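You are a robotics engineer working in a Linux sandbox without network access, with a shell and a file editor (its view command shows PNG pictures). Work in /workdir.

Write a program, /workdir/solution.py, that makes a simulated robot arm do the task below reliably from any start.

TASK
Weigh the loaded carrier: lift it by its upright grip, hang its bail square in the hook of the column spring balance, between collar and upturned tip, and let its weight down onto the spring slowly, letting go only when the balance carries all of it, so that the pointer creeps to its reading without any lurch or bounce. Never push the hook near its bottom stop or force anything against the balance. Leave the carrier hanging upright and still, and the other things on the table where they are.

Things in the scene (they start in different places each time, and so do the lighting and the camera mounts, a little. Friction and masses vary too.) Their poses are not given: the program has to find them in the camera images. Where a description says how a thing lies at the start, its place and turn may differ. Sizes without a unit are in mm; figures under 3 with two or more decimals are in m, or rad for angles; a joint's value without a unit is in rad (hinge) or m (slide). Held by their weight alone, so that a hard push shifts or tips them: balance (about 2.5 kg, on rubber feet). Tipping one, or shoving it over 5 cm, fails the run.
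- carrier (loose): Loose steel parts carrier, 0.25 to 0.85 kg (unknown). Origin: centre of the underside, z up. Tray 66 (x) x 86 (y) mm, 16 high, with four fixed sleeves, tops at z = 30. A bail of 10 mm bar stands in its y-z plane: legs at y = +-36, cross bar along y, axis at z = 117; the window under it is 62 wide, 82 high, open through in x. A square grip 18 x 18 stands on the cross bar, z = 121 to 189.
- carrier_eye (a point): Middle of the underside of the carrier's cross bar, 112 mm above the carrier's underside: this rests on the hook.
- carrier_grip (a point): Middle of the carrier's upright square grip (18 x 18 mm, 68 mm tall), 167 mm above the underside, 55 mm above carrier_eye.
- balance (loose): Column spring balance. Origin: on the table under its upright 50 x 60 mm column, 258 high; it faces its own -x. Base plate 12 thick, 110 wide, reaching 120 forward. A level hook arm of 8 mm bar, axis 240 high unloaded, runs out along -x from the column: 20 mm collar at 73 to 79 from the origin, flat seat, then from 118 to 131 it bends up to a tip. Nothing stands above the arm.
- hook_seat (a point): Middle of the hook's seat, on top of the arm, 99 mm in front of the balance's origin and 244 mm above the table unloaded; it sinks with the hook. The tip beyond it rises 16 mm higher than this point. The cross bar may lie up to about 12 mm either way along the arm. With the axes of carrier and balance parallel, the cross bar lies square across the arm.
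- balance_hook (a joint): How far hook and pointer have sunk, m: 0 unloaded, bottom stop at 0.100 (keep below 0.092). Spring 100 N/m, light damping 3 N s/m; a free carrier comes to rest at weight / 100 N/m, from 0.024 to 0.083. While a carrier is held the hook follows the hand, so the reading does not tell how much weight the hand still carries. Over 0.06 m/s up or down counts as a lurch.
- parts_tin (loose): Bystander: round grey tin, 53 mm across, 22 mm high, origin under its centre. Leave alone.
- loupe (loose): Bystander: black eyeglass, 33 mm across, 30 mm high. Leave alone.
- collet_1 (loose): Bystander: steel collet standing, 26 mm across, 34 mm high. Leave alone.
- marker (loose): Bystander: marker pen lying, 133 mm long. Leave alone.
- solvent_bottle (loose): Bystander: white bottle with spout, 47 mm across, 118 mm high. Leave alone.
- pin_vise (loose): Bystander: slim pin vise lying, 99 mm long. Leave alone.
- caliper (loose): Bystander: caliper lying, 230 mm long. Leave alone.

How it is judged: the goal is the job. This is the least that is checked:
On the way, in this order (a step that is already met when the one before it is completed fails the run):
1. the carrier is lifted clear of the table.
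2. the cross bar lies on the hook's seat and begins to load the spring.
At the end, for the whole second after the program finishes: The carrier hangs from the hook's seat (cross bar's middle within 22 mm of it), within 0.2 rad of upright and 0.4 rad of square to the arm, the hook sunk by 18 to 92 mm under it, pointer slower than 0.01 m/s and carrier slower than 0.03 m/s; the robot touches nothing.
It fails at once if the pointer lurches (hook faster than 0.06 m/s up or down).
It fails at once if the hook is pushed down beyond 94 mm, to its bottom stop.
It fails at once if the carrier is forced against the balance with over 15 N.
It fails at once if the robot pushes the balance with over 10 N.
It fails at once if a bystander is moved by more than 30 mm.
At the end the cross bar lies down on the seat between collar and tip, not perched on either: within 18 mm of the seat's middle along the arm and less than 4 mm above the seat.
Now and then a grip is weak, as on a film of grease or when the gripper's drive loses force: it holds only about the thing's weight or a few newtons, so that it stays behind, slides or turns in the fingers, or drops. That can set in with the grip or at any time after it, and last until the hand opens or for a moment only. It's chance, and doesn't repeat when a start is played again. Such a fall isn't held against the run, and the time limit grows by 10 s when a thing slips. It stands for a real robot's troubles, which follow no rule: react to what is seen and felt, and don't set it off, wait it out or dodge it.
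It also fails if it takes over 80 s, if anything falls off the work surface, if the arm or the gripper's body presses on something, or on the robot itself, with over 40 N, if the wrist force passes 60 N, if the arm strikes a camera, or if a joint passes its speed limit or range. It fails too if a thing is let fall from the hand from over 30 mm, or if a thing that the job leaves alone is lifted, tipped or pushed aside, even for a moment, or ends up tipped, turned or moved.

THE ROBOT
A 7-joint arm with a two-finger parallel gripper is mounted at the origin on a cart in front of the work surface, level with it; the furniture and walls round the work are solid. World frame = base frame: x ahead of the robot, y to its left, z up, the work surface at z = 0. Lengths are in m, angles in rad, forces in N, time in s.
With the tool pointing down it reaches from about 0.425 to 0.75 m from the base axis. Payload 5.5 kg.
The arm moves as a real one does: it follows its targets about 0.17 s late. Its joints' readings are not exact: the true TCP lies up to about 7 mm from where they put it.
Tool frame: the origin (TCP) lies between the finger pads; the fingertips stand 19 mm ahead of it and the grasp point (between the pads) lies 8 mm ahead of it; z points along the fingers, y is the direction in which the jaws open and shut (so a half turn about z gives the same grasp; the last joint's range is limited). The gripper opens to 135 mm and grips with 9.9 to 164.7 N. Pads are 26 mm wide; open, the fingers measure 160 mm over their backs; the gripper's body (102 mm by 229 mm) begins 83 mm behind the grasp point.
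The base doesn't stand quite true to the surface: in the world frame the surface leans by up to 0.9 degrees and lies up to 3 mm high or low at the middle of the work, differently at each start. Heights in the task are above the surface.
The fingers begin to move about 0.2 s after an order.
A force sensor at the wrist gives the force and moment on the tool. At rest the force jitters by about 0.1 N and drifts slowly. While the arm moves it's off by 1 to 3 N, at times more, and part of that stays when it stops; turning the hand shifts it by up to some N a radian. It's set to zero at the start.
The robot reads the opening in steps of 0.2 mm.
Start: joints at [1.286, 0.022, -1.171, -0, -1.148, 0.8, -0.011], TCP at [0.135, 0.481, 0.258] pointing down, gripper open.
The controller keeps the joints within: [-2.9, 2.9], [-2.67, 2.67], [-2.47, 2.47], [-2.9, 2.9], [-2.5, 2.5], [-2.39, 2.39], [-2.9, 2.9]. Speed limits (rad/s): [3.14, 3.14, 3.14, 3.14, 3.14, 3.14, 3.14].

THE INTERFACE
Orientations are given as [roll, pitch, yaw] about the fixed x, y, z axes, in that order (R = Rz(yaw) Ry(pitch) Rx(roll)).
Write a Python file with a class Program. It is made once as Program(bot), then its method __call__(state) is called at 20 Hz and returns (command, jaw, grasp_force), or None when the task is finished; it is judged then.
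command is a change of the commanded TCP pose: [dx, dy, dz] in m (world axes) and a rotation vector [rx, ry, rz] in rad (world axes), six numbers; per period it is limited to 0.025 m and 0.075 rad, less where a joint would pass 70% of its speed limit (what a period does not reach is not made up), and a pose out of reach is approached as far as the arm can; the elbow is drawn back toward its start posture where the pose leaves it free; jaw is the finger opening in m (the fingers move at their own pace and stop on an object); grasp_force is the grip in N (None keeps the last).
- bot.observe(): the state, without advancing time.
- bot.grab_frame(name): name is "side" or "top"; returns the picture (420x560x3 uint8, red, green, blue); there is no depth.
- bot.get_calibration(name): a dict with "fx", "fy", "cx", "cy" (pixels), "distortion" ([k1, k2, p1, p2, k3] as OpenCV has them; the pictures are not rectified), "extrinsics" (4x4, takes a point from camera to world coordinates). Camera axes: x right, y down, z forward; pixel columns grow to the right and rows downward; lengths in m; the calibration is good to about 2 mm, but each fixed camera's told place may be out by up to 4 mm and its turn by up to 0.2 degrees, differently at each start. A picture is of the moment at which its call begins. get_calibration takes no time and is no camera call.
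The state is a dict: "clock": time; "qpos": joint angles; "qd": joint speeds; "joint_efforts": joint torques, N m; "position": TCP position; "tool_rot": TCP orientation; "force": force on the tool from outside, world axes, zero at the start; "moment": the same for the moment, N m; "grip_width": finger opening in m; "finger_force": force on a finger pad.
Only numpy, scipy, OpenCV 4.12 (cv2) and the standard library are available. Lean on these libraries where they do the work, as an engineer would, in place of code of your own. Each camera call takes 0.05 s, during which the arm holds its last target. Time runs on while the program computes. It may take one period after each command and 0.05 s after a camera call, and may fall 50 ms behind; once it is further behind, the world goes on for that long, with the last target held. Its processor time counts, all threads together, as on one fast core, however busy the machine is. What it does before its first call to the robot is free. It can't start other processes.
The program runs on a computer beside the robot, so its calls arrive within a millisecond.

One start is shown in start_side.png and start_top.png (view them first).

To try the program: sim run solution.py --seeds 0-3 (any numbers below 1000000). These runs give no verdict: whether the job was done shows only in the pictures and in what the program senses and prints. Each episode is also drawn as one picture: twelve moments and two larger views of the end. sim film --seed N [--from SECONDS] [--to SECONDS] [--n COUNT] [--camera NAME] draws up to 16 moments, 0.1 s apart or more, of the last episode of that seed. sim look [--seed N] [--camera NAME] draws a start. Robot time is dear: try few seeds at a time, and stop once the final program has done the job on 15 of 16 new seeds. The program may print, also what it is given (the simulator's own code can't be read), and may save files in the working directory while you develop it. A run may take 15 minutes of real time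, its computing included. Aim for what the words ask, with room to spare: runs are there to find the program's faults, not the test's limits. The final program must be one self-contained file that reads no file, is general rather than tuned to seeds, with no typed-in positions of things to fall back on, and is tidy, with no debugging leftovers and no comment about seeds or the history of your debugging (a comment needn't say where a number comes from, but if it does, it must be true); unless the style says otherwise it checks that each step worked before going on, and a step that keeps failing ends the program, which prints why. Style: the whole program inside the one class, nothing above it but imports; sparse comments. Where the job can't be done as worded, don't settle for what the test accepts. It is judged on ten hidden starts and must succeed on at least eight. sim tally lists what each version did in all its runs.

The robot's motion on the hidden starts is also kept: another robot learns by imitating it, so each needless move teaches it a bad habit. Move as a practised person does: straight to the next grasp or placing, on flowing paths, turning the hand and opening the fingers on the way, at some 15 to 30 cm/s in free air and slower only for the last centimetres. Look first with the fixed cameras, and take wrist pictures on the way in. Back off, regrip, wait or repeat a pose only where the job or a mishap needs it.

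View /workdir/start_side.png

View /workdir/start_top.png

```bash
cd /workdir; ls -la; sim --help; sim run --help; sim look --help; sim film --help; nproc; python3 -c "import cv2,scipy,numpy;print(cv2.__version__,scipy.__version__,numpy.__version__)"; pip list 2>/dev/null
```

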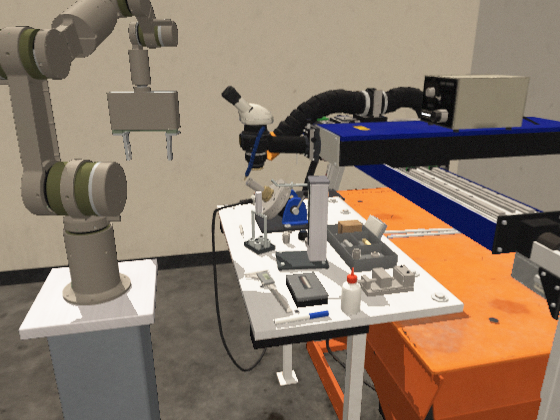

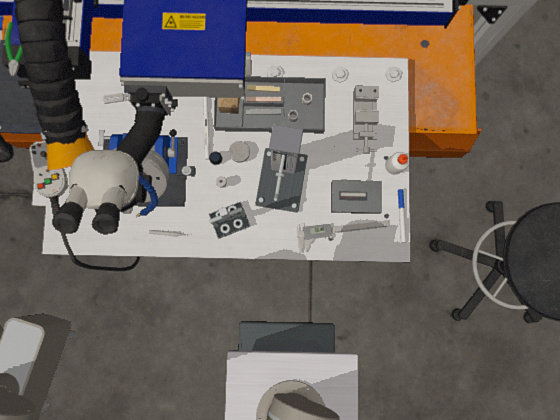

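```text
total 740
drwxr-xr-x  3 agent agent   4096 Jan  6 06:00 .
drwxr-xr-x 23 root  root    4096 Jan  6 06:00 ..
drwxr-xr-x  2 agent agent   4096 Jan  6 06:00 pics
-rw-r--r--  1 agent agent 375529 Jan  1  1970 start_side.png
-rw-r--r--  1 agent agent 367534 Jan  1  1970 start_top.png
usage: sim [-h] {run,look,film,tally} ...

positional arguments:
  {run,look,film,tally}

options:
  -h, --help            show this help message and exit
usage: sim run [-h] [--seeds SEEDS] [--film] program

positional arguments:
  program

options:
  -h, --help     show this help message and exit
  --seeds SEEDS
  --film
usage: sim look [-h] [--seed SEED] [--camera CAMERA]

options:
  -h, --help       show this help message and exit
  --seed SEED
  --camera CAMERA
usage: sim film [-h] [--seed SEED] [--from START] [--to STOP] [--n N]
                [--camera CAMERA]

options:
  -h, --help       show this help message and exit
  --seed SEED
  --from START
  --to STOP
  --n N
  --camera CAMERA
4
4.12.0 1.16.1 2.3.5
```

```bash
cd /workdir; mkdir -p data; cat > grab.py <<'E'
import numpy as np, pickle, time, os
class Program:
    def __init__(s,bot):
        s.bot=bot
        d={n:(bot.grab_frame(n),bot.get_calibration(n)) for n in("side","top")}
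        d['st']=bot.observe()
        d['top2']=bot.grab_frame('top')
        print(d['side'][1],d['top'][1],d['st'])
        pickle.dump(d,open('/workdir/data/g%d.pkl'%len(os.listdir('/workdir/data')),'wb'))
    def __call__(s,st): return None
E
sim run grab.py --seeds 0; ls data pics; sim look --seed 1; sim tally
```

```text
seed 0: ran (1.45 s)
  peaks (forces smoothed over 0.04 s; joint_speed as a share of its limit): {'wrist_N': 0.05, 'joint_speed': 0.0}
  printed:
    {'fx': 448.8696682768832, 'fy': 448.8696682768832, 'cx': 280.4326133355735, 'cy': 213.07537551615664, 'distortion': array([-0.00415198,  0.        ,  0.        ,  0.        ,  0.        ]), 'extrinsics': array([[ 0.96552781, -0.10245395,  0.239289  ,  0.20850533],
           [-0.25926173, -0.29649405,  0.91917062, -1.16493908],
           [-0.0232249 , -0.94952328, -0.31283564,  0.57341325],
           [ 0.        ,  0.        ,  0.        ,  1.        ]])} {'fx': 583.7157188805124, 'fy': 583.7157188805124, 'cx': 279.4803641442816, 'cy': 193.40085919511853, 'distortion': array([0.00302585, 0.        , 0.        , 0.        , 0.        ]), 'extrinsics': array([[ 0.00403532, -0.98719675,  0.15945623,  0.32810869],
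           [-0.99997407, -0.00303246,  0.00653207,  0.05610991],
           [-0.0059649 , -0.15947845, -0.98718339,  1.4580836 ],
           [ 0.        ,  0.        ,  0.        ,  1.        ]])} {'clock': 0.1, 'qpos': array([ 1.28560236e+00,  2.29798113e-02, -1.17157471e+00,  7.66819343e-05,
           -1.14814740e+00,  8.00202041e-01, -1.13985271e-02]), 'qd': array([ 0.00065335,  0.00048266, -0.00107604, -0.00014933,  0.00133439,
            0.00027225, -0.00039743]), 'joint_efforts': array([-7.95115045e-02, -4.06045384e+01,  3.97016986e+01, -1.74992174e+00,
            5.93457771e+00, -1.02553964e-02,  1.00993537e-02]), 'position': array([0.13507151, 0.48106077, 0.2569601 ]), 'tool_rot': array([ 3.14150639e+00, -1.31041349e-03, -1.84456349e+00]), 'force': array([ 0.02633757, -0.05022693,  0.07914595]), 'moment': array([-0.0026983 , -0.01060338, -0.00812934]), 'finger_force': 0.0, 'grip_width': 0.13510899999999998}
1 run
data:
g0.pkl

pics:
picture: /workdir/pics/look_1.png
version 1, grab.py: 1 runs, on seeds 0; peak wrist force 0 N, highest fall 0 mm, largest shift of a thing to be left alone 0 mm
The program as it stands hasn't run.
```

```bash
cd /workdir; for s in 2 3 4 5 6 7; do sim look --seed $s; done; sim look --seed 1 --camera top; ls -la pics; python3 -c "
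import cv2,glob
for f in glob.glob('pics/*'): print(f,cv2.imread(f).shape)"
```

View /workdir/pics/look_2.png

```text
picture: /workdir/pics/look_2.png
picture: /workdir/pics/look_3.png
picture: /workdir/pics/look_4.png
picture: /workdir/pics/look_5.png
picture: /workdir/pics/look_6.png
picture: /workdir/pics/look_7.png
picture: /workdir/pics/look_8.png
total 2952
drwxr-xr-x 2 agent agent   4096 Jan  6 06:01 .
drwxr-xr-x 4 agent agent   4096 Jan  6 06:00 ..
-rw-r--r-- 1 agent agent 374743 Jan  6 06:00 look_1.png
-rw-r--r-- 1 agent agent 376447 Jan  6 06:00 look_2.png
-rw-r--r-- 1 agent agent 375165 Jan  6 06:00 look_3.png
-rw-r--r-- 1 agent agent 374369 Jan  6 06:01 look_4.png
-rw-r--r-- 1 agent agent 382641 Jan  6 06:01 look_5.png
-rw-r--r-- 1 agent agent 378209 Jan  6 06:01 look_6.png
-rw-r--r-- 1 agent agent 372704 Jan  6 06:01 look_7.png
-rw-r--r-- 1 agent agent 364692 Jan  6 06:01 look_8.png
pics/look_5.png (420, 560, 3)
pics/look_8.png (420, 560, 3)
pics/look_4.png (420, 560, 3)
pics/look_3.png (420, 560, 3)
pics/look_6.png (420, 560, 3)
pics/look_7.png (420, 560, 3)
pics/look_1.png (420, 560, 3)
pics/look_2.png (420, 560, 3)
```

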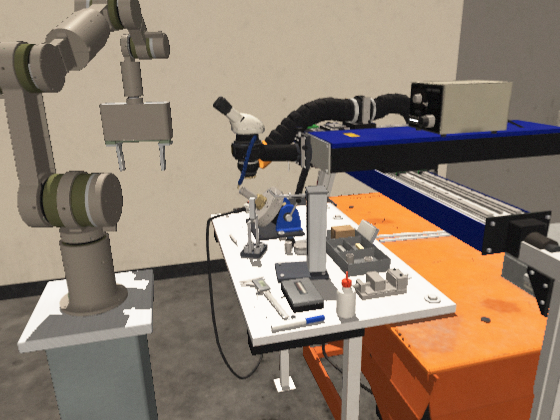

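```bash
cd /workdir; sed -i '/print(/d' grab.py; sed -i "s#'/workdir/data/g%d.pkl'%len(os.listdir('/workdir/data'))#'/workdir/data/g_%.5f.pkl'%d['top'][1]['extrinsics'][0,3]#" grab.py; for s in 1 2 3 4 5 6 7 8 9 10 11; do sim run grab.py --seeds $s | head -1; mv data/g_*.pkl data/g$s.pkl; done; cat > mont.py <<'E'
import pickle,cv2,numpy as np
T=[];S=[]
for i in range(12):
    d=pickle.load(open(f'data/g{i}.pkl','rb'))
    def pr(c,p):
        E=np.linalg.inv(c['extrinsics']);q=E[:3,:3]@p+E[:3,3];return int(c['fx']*q[0]/q[2]+c['cx']),int(c['fy']*q[1]/q[2]+c['cy'])
    u,v=pr(d['top'][1],np.array([.56,.05,0.05]))
    T.append(cv2.resize(d['top'][0][v-80:v+80,u-110:u+110,::-1],None,fx=3,fy=3,interpolation=cv2.INTER_CUBIC))
    u,v=pr(d['side'][1],np.array([.56,.05,0.1]))
    S.append(cv2.resize(d['side'][0][v-70:v+70,u-80:u+80,::-1],None,fx=4,fy=4,interpolation=cv2.INTER_CUBIC))
    print(d['top'][1]['extrinsics'][:3,3],d['side'][1]['extrinsics'][:3,3],np.abs(d['top'][0].astype(int)-d['top2']).mean())
for n,A in(('T',T),('S',S)):
  for k in range(2):
    cv2.imwrite(f'pics/m{n}{k}.png',np.vstack([np.hstack(A[k*6+j*3:k*6+j*3+3]) for j in range(2)]))
E
python3 mont.py
```

View /workdir/pics/mT0.png

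View /workdir/pics/mS0.png

View /workdir/pics/mT1.png

View /workdir/pics/mS1.png

```text
seed 1: ran (1.45 s)
seed 2: ran (1.45 s)
seed 3: ran (1.45 s)
seed 4: ran (1.45 s)
seed 5: ran (1.45 s)
seed 6: ran (1.45 s)
seed 7: ran (1.45 s)
seed 8: ran (1.45 s)
seed 9: ran (1.45 s)
seed 10: ran (1.45 s)
seed 11: ran (1.45 s)
[0.32810869 0.05610991 1.4580836 ] [ 0.20850533 -1.16493908  0.57341325] 1.8973809523809524
[0.34803277 0.05803122 1.454571  ] [ 0.23341664 -1.15441169  0.60830187] 1.8839044784580499
[0.31059599 0.03488289 1.47775285] [ 0.22884824 -1.16734838  0.5844388 ] 1.9422859977324263
[0.30806702 0.04336292 1.46884117] [ 0.19926133 -1.16708386  0.58236978] 1.9078514739229024
[0.34455186 0.05917608 1.45446917] [ 0.22037068 -1.15133779  0.6131406 ] 1.8756660997732426
[0.30596479 0.0368199  1.47840213] [ 0.23809818 -1.17238395  0.57199799] 1.9241454081632654
[0.33005033 0.0327945  1.48329291] [ 0.21850178 -1.16862623  0.60599604] 1.9463038548752833
[0.32162057 0.04917468 1.44864637] [ 0.20666171 -1.18713789  0.55795465] 2.0293494897959183
[0.31213785 0.0651225  1.47003349] [ 0.24053391 -1.15015642  0.59912299] 1.8732256235827665
[0.31677035 0.05788181 1.47666692] [ 0.23347929 -1.1773127   0.59719344] 1.9069260204081633
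[0.33314535 0.0449081  1.48591102] [ 0.22902473 -1.14487307  0.57711974] 1.7992871315192744
[0.29911159 0.06156379 1.44542772] [ 0.2095073  -1.15973956  0.58505967] 1.950719954648526
```

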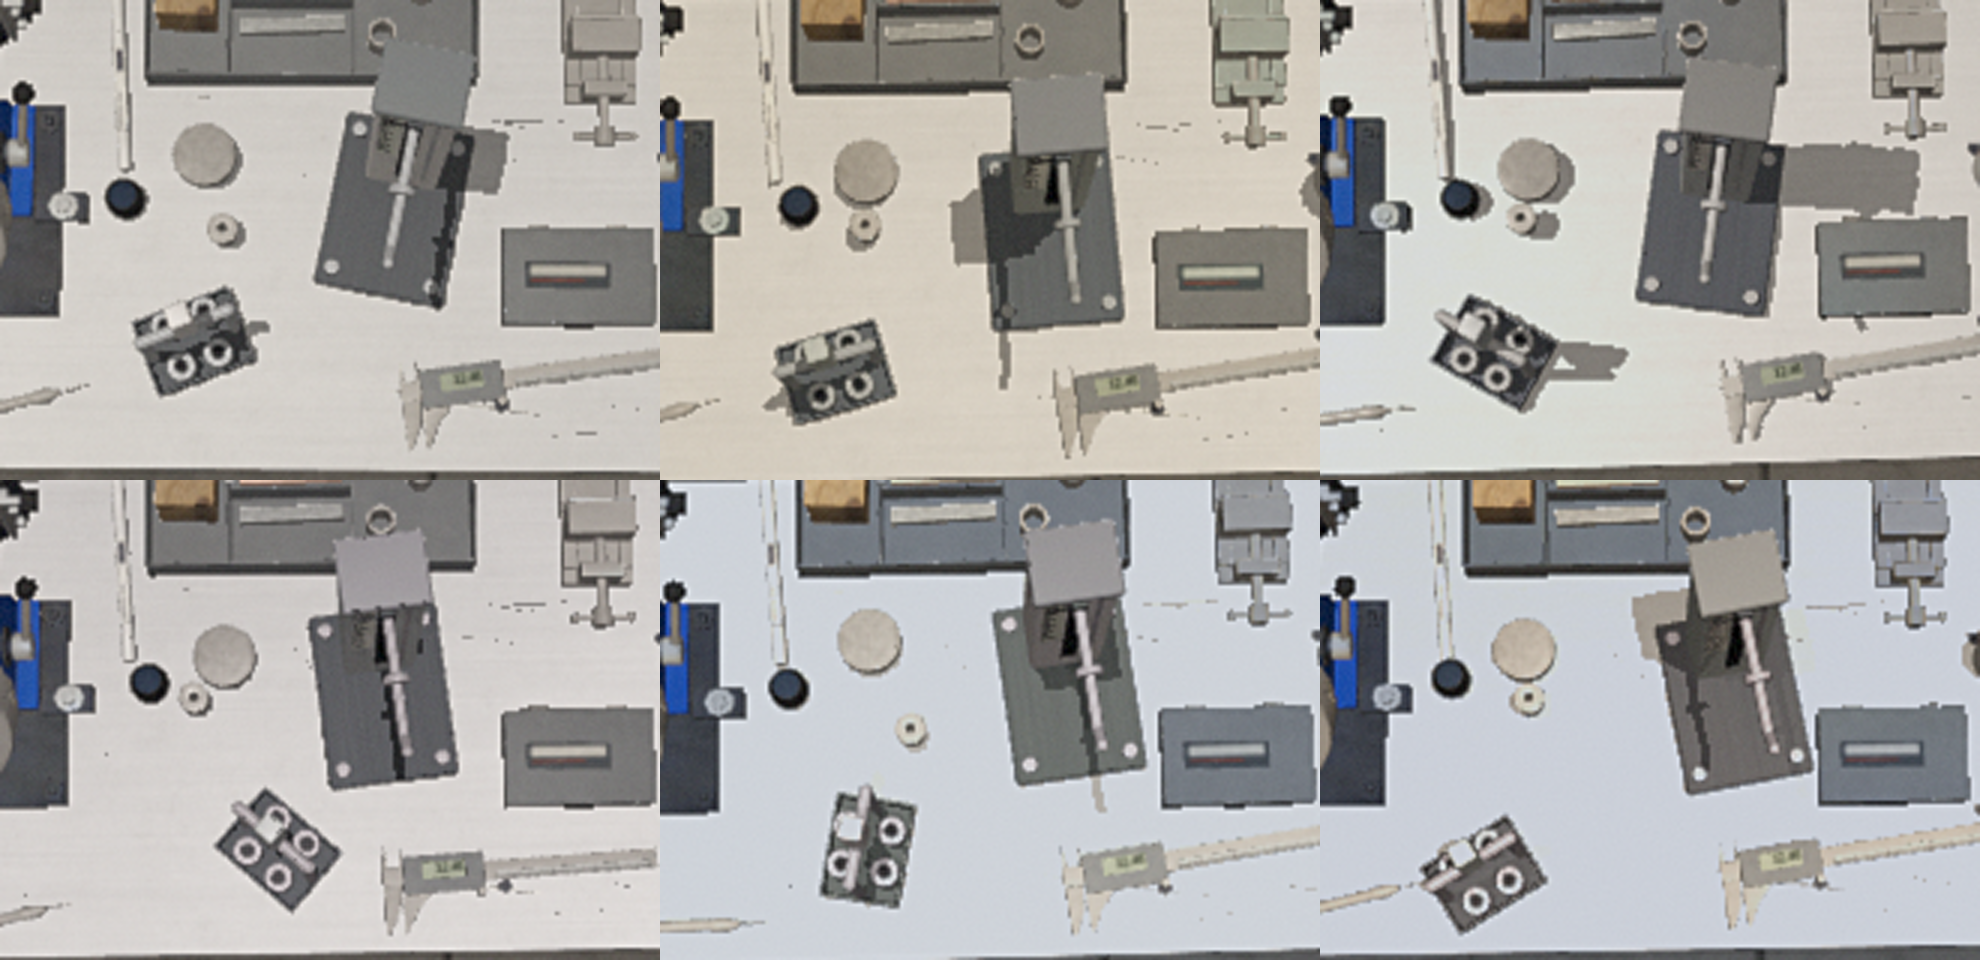

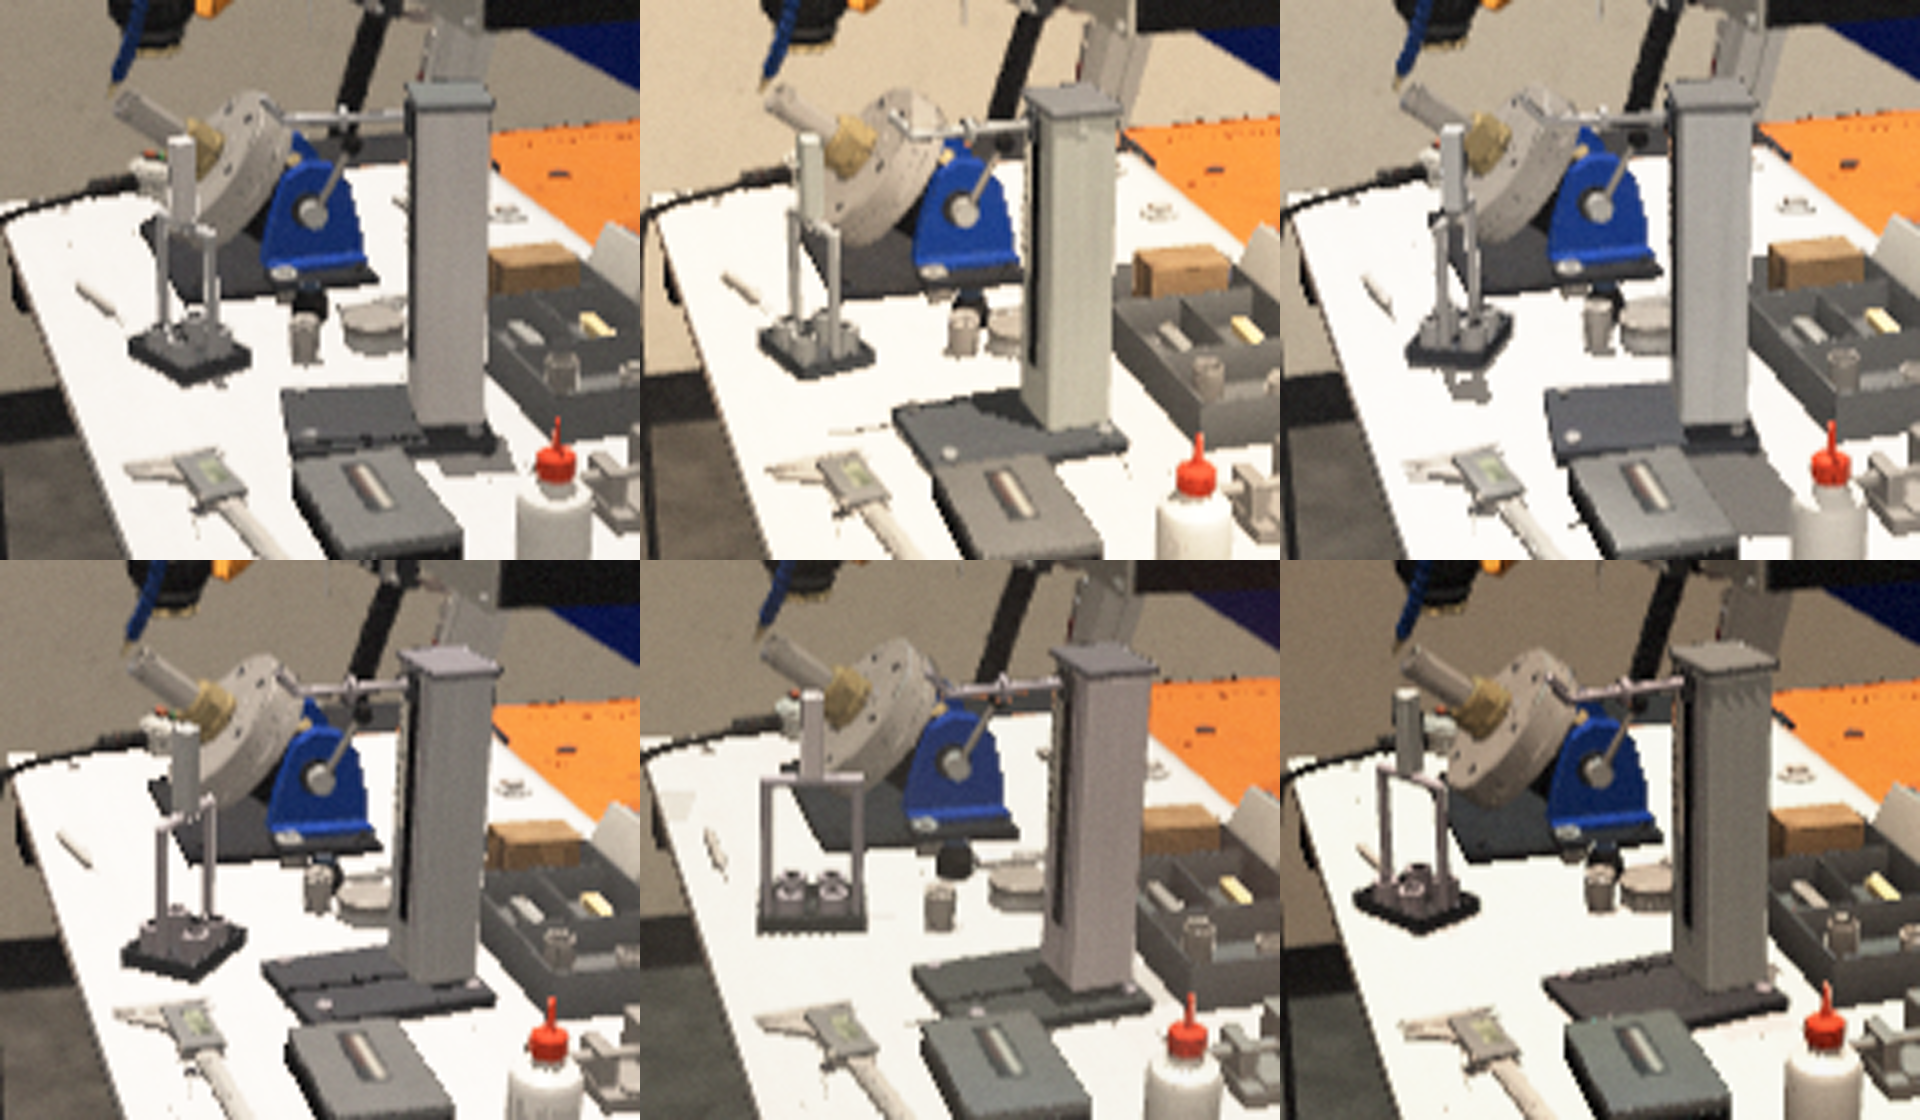

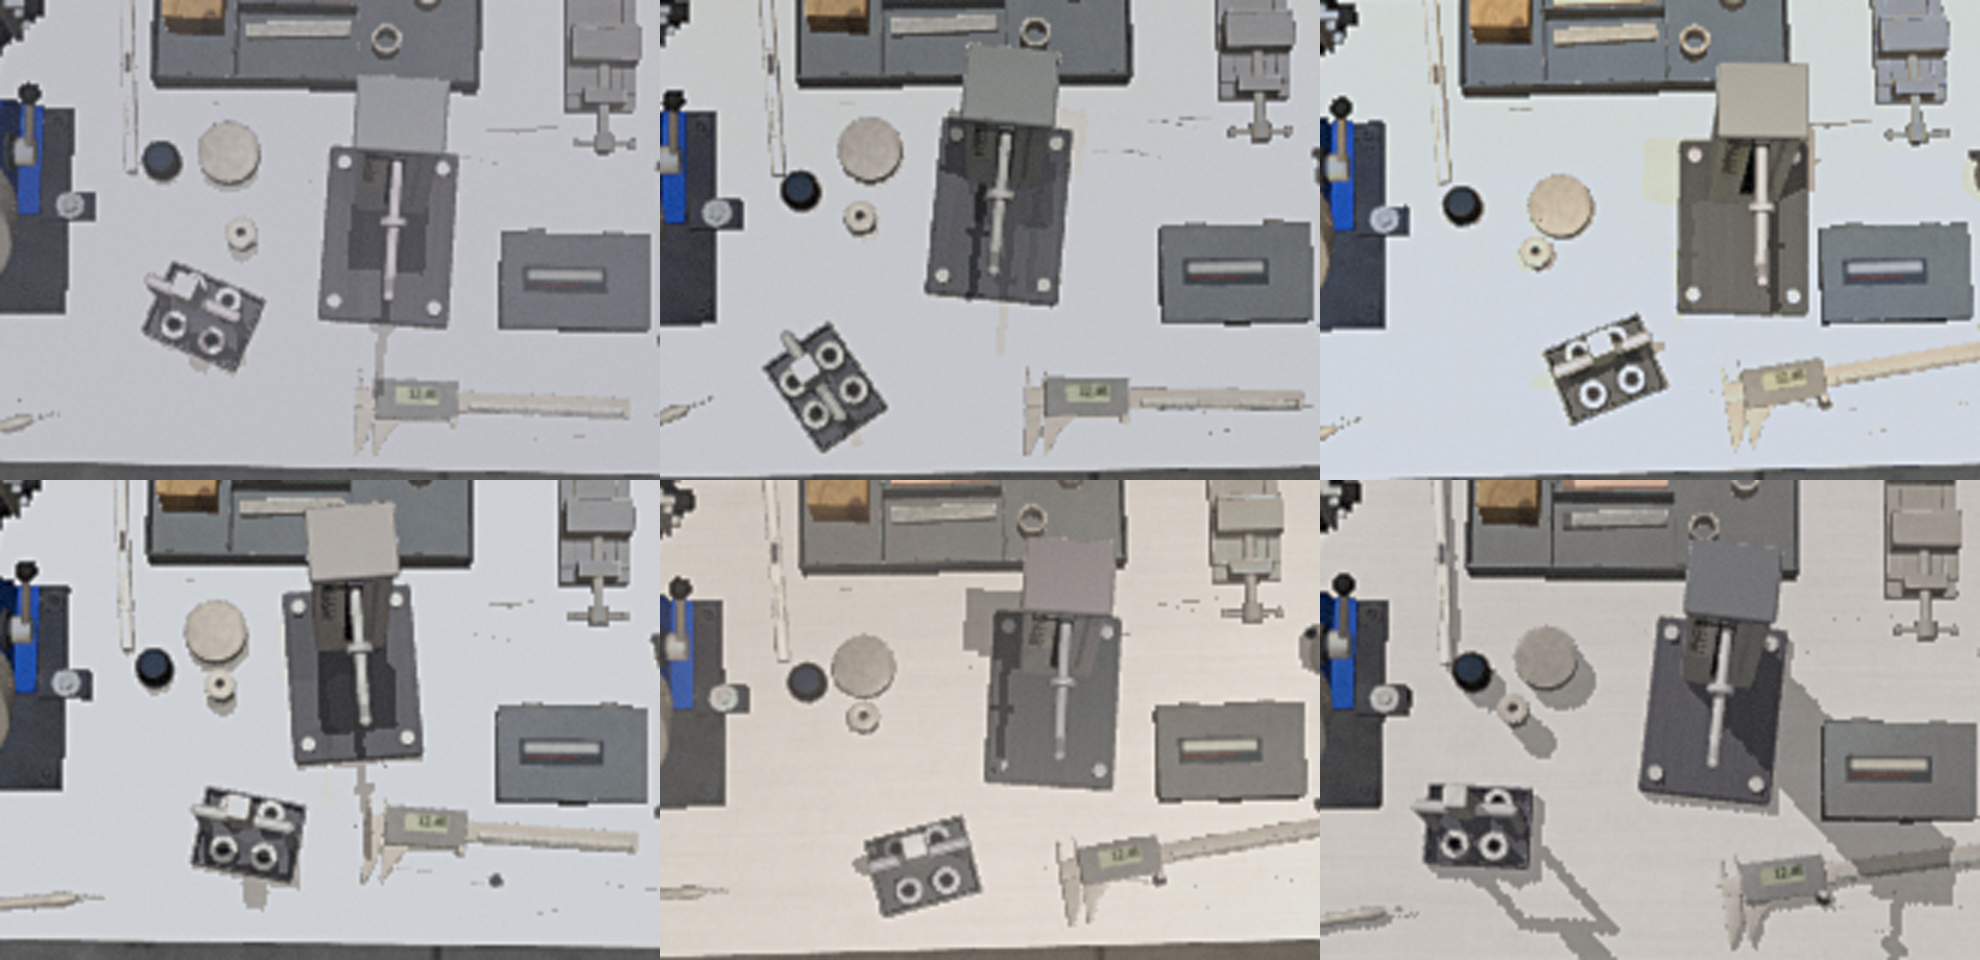

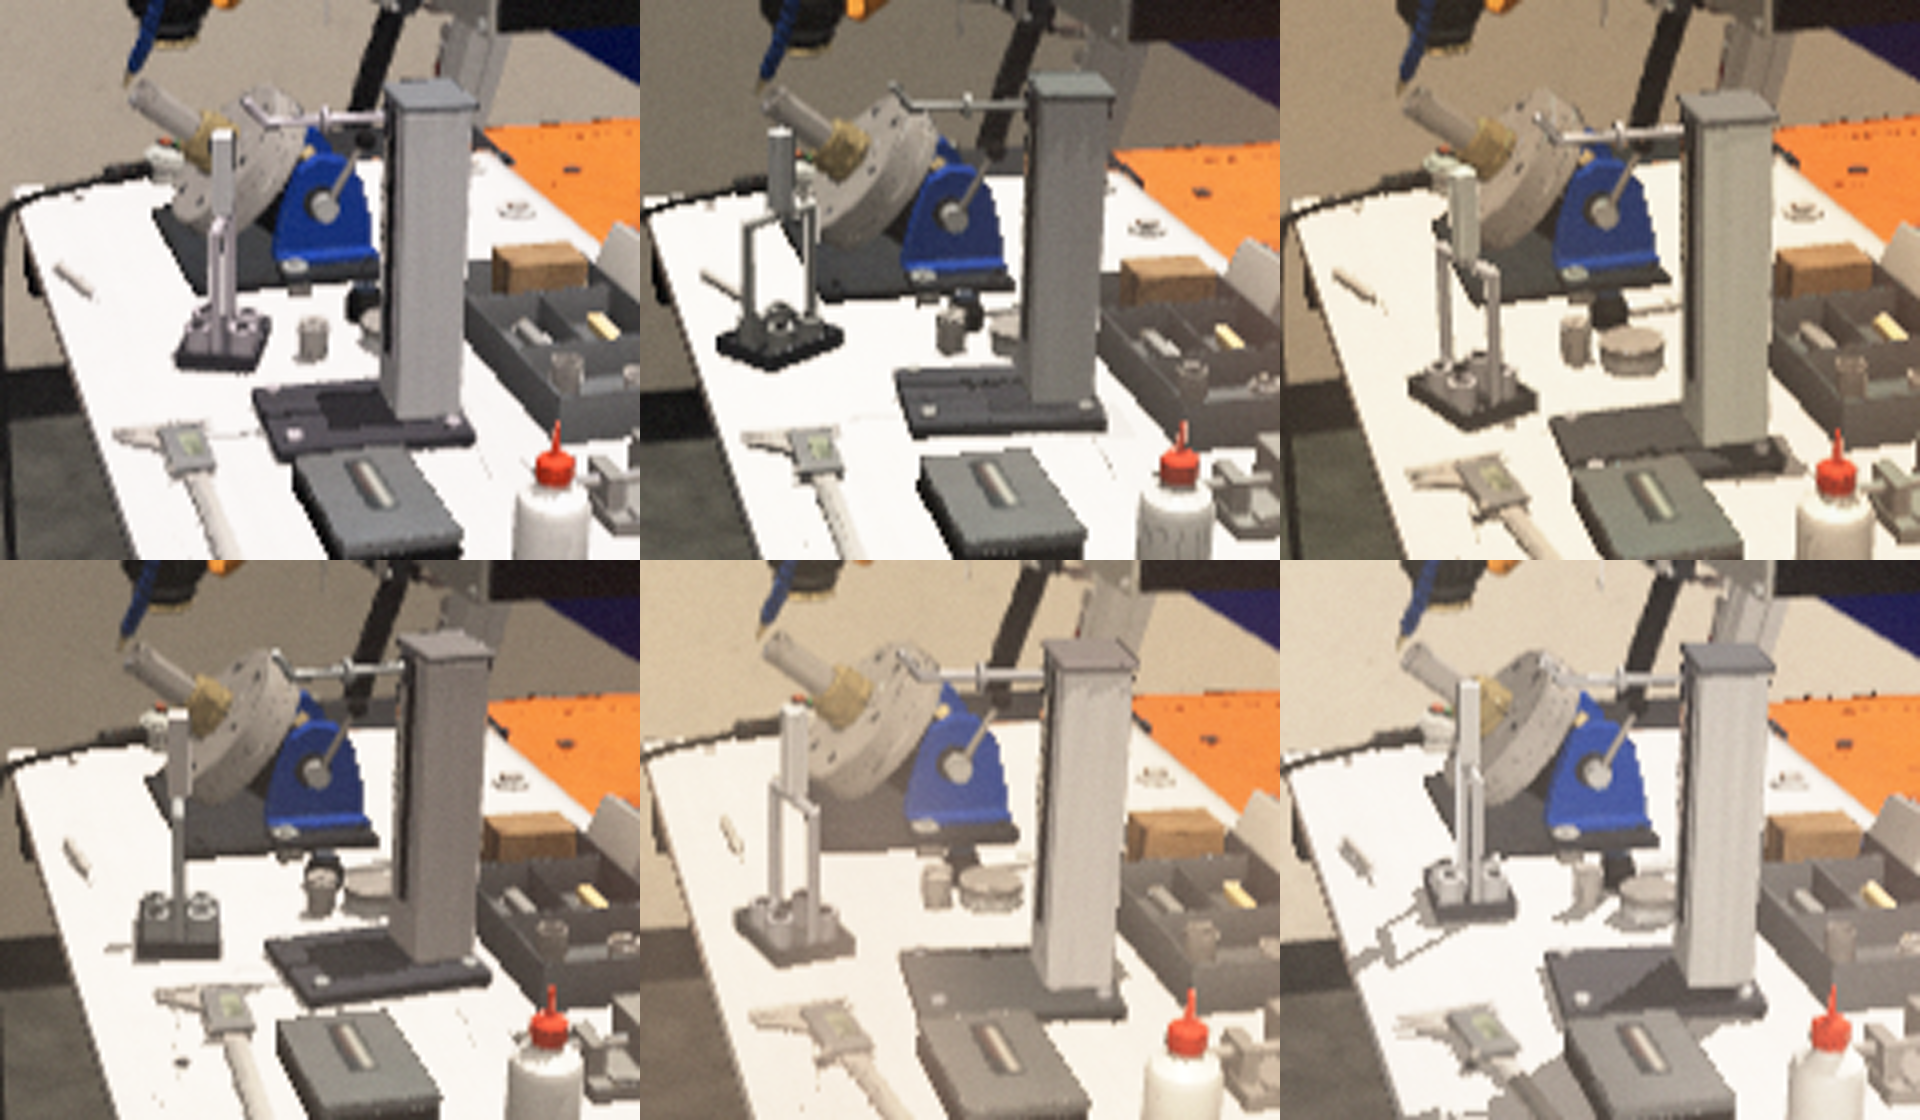

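```bash
cd /workdir; cat > util.py <<'E'
import pickle,cv2,numpy as np
def load(i): return pickle.load(open(f'/workdir/data/g{i}.pkl','rb'))
def proj(c,P):
    E=c['extrinsics'];q=(np.asarray(P,float)-E[:3,3])@E[:3,:3];x=q[...,:2]/q[...,2:]
    x=x*(1+c['distortion'][0]*(x**2).sum(-1,keepdims=True))
    return x*[c['fx'],c['fy']]+[c['cx'],c['cy']]
def ray(c,uv):
    E=c['extrinsics'];d=E[:3,:3]@np.array([(uv[0]-c['cx'])/c['fx'],(uv[1]-c['cy'])/c['fy'],1]);return E[:3,3],d
def back(c,uv,z):
    o,d=ray(c,uv);return o+d*(z-o[2])/d[2]
def tri(c1,u1,c2,u2):
    o1,d1=ray(c1,u1);o2,d2=ray(c2,u2);t=np.linalg.lstsq(np.c_[d1,-d2],o2-o1,rcond=None)[0];return o1+t[0]*d1,o2+t[1]*d2
E
python3 -c "
from util import *
d=load(4)
t=d['top'][0][:,:,::-1];s=d['side'][0][:,:,::-1]
cv2.imwrite('pics/a.png',cv2.resize(t[100:280,0:340],None,fx=5,fy=5,interpolation=cv2.INTER_NEAREST))
cv2.imwrite('pics/b.png',cv2.resize(s[60:290,80:360],None,fx=5,fy=5,interpolation=cv2.INTER_NEAREST))
"
```

View /workdir/pics/a.png

View /workdir/pics/b.png

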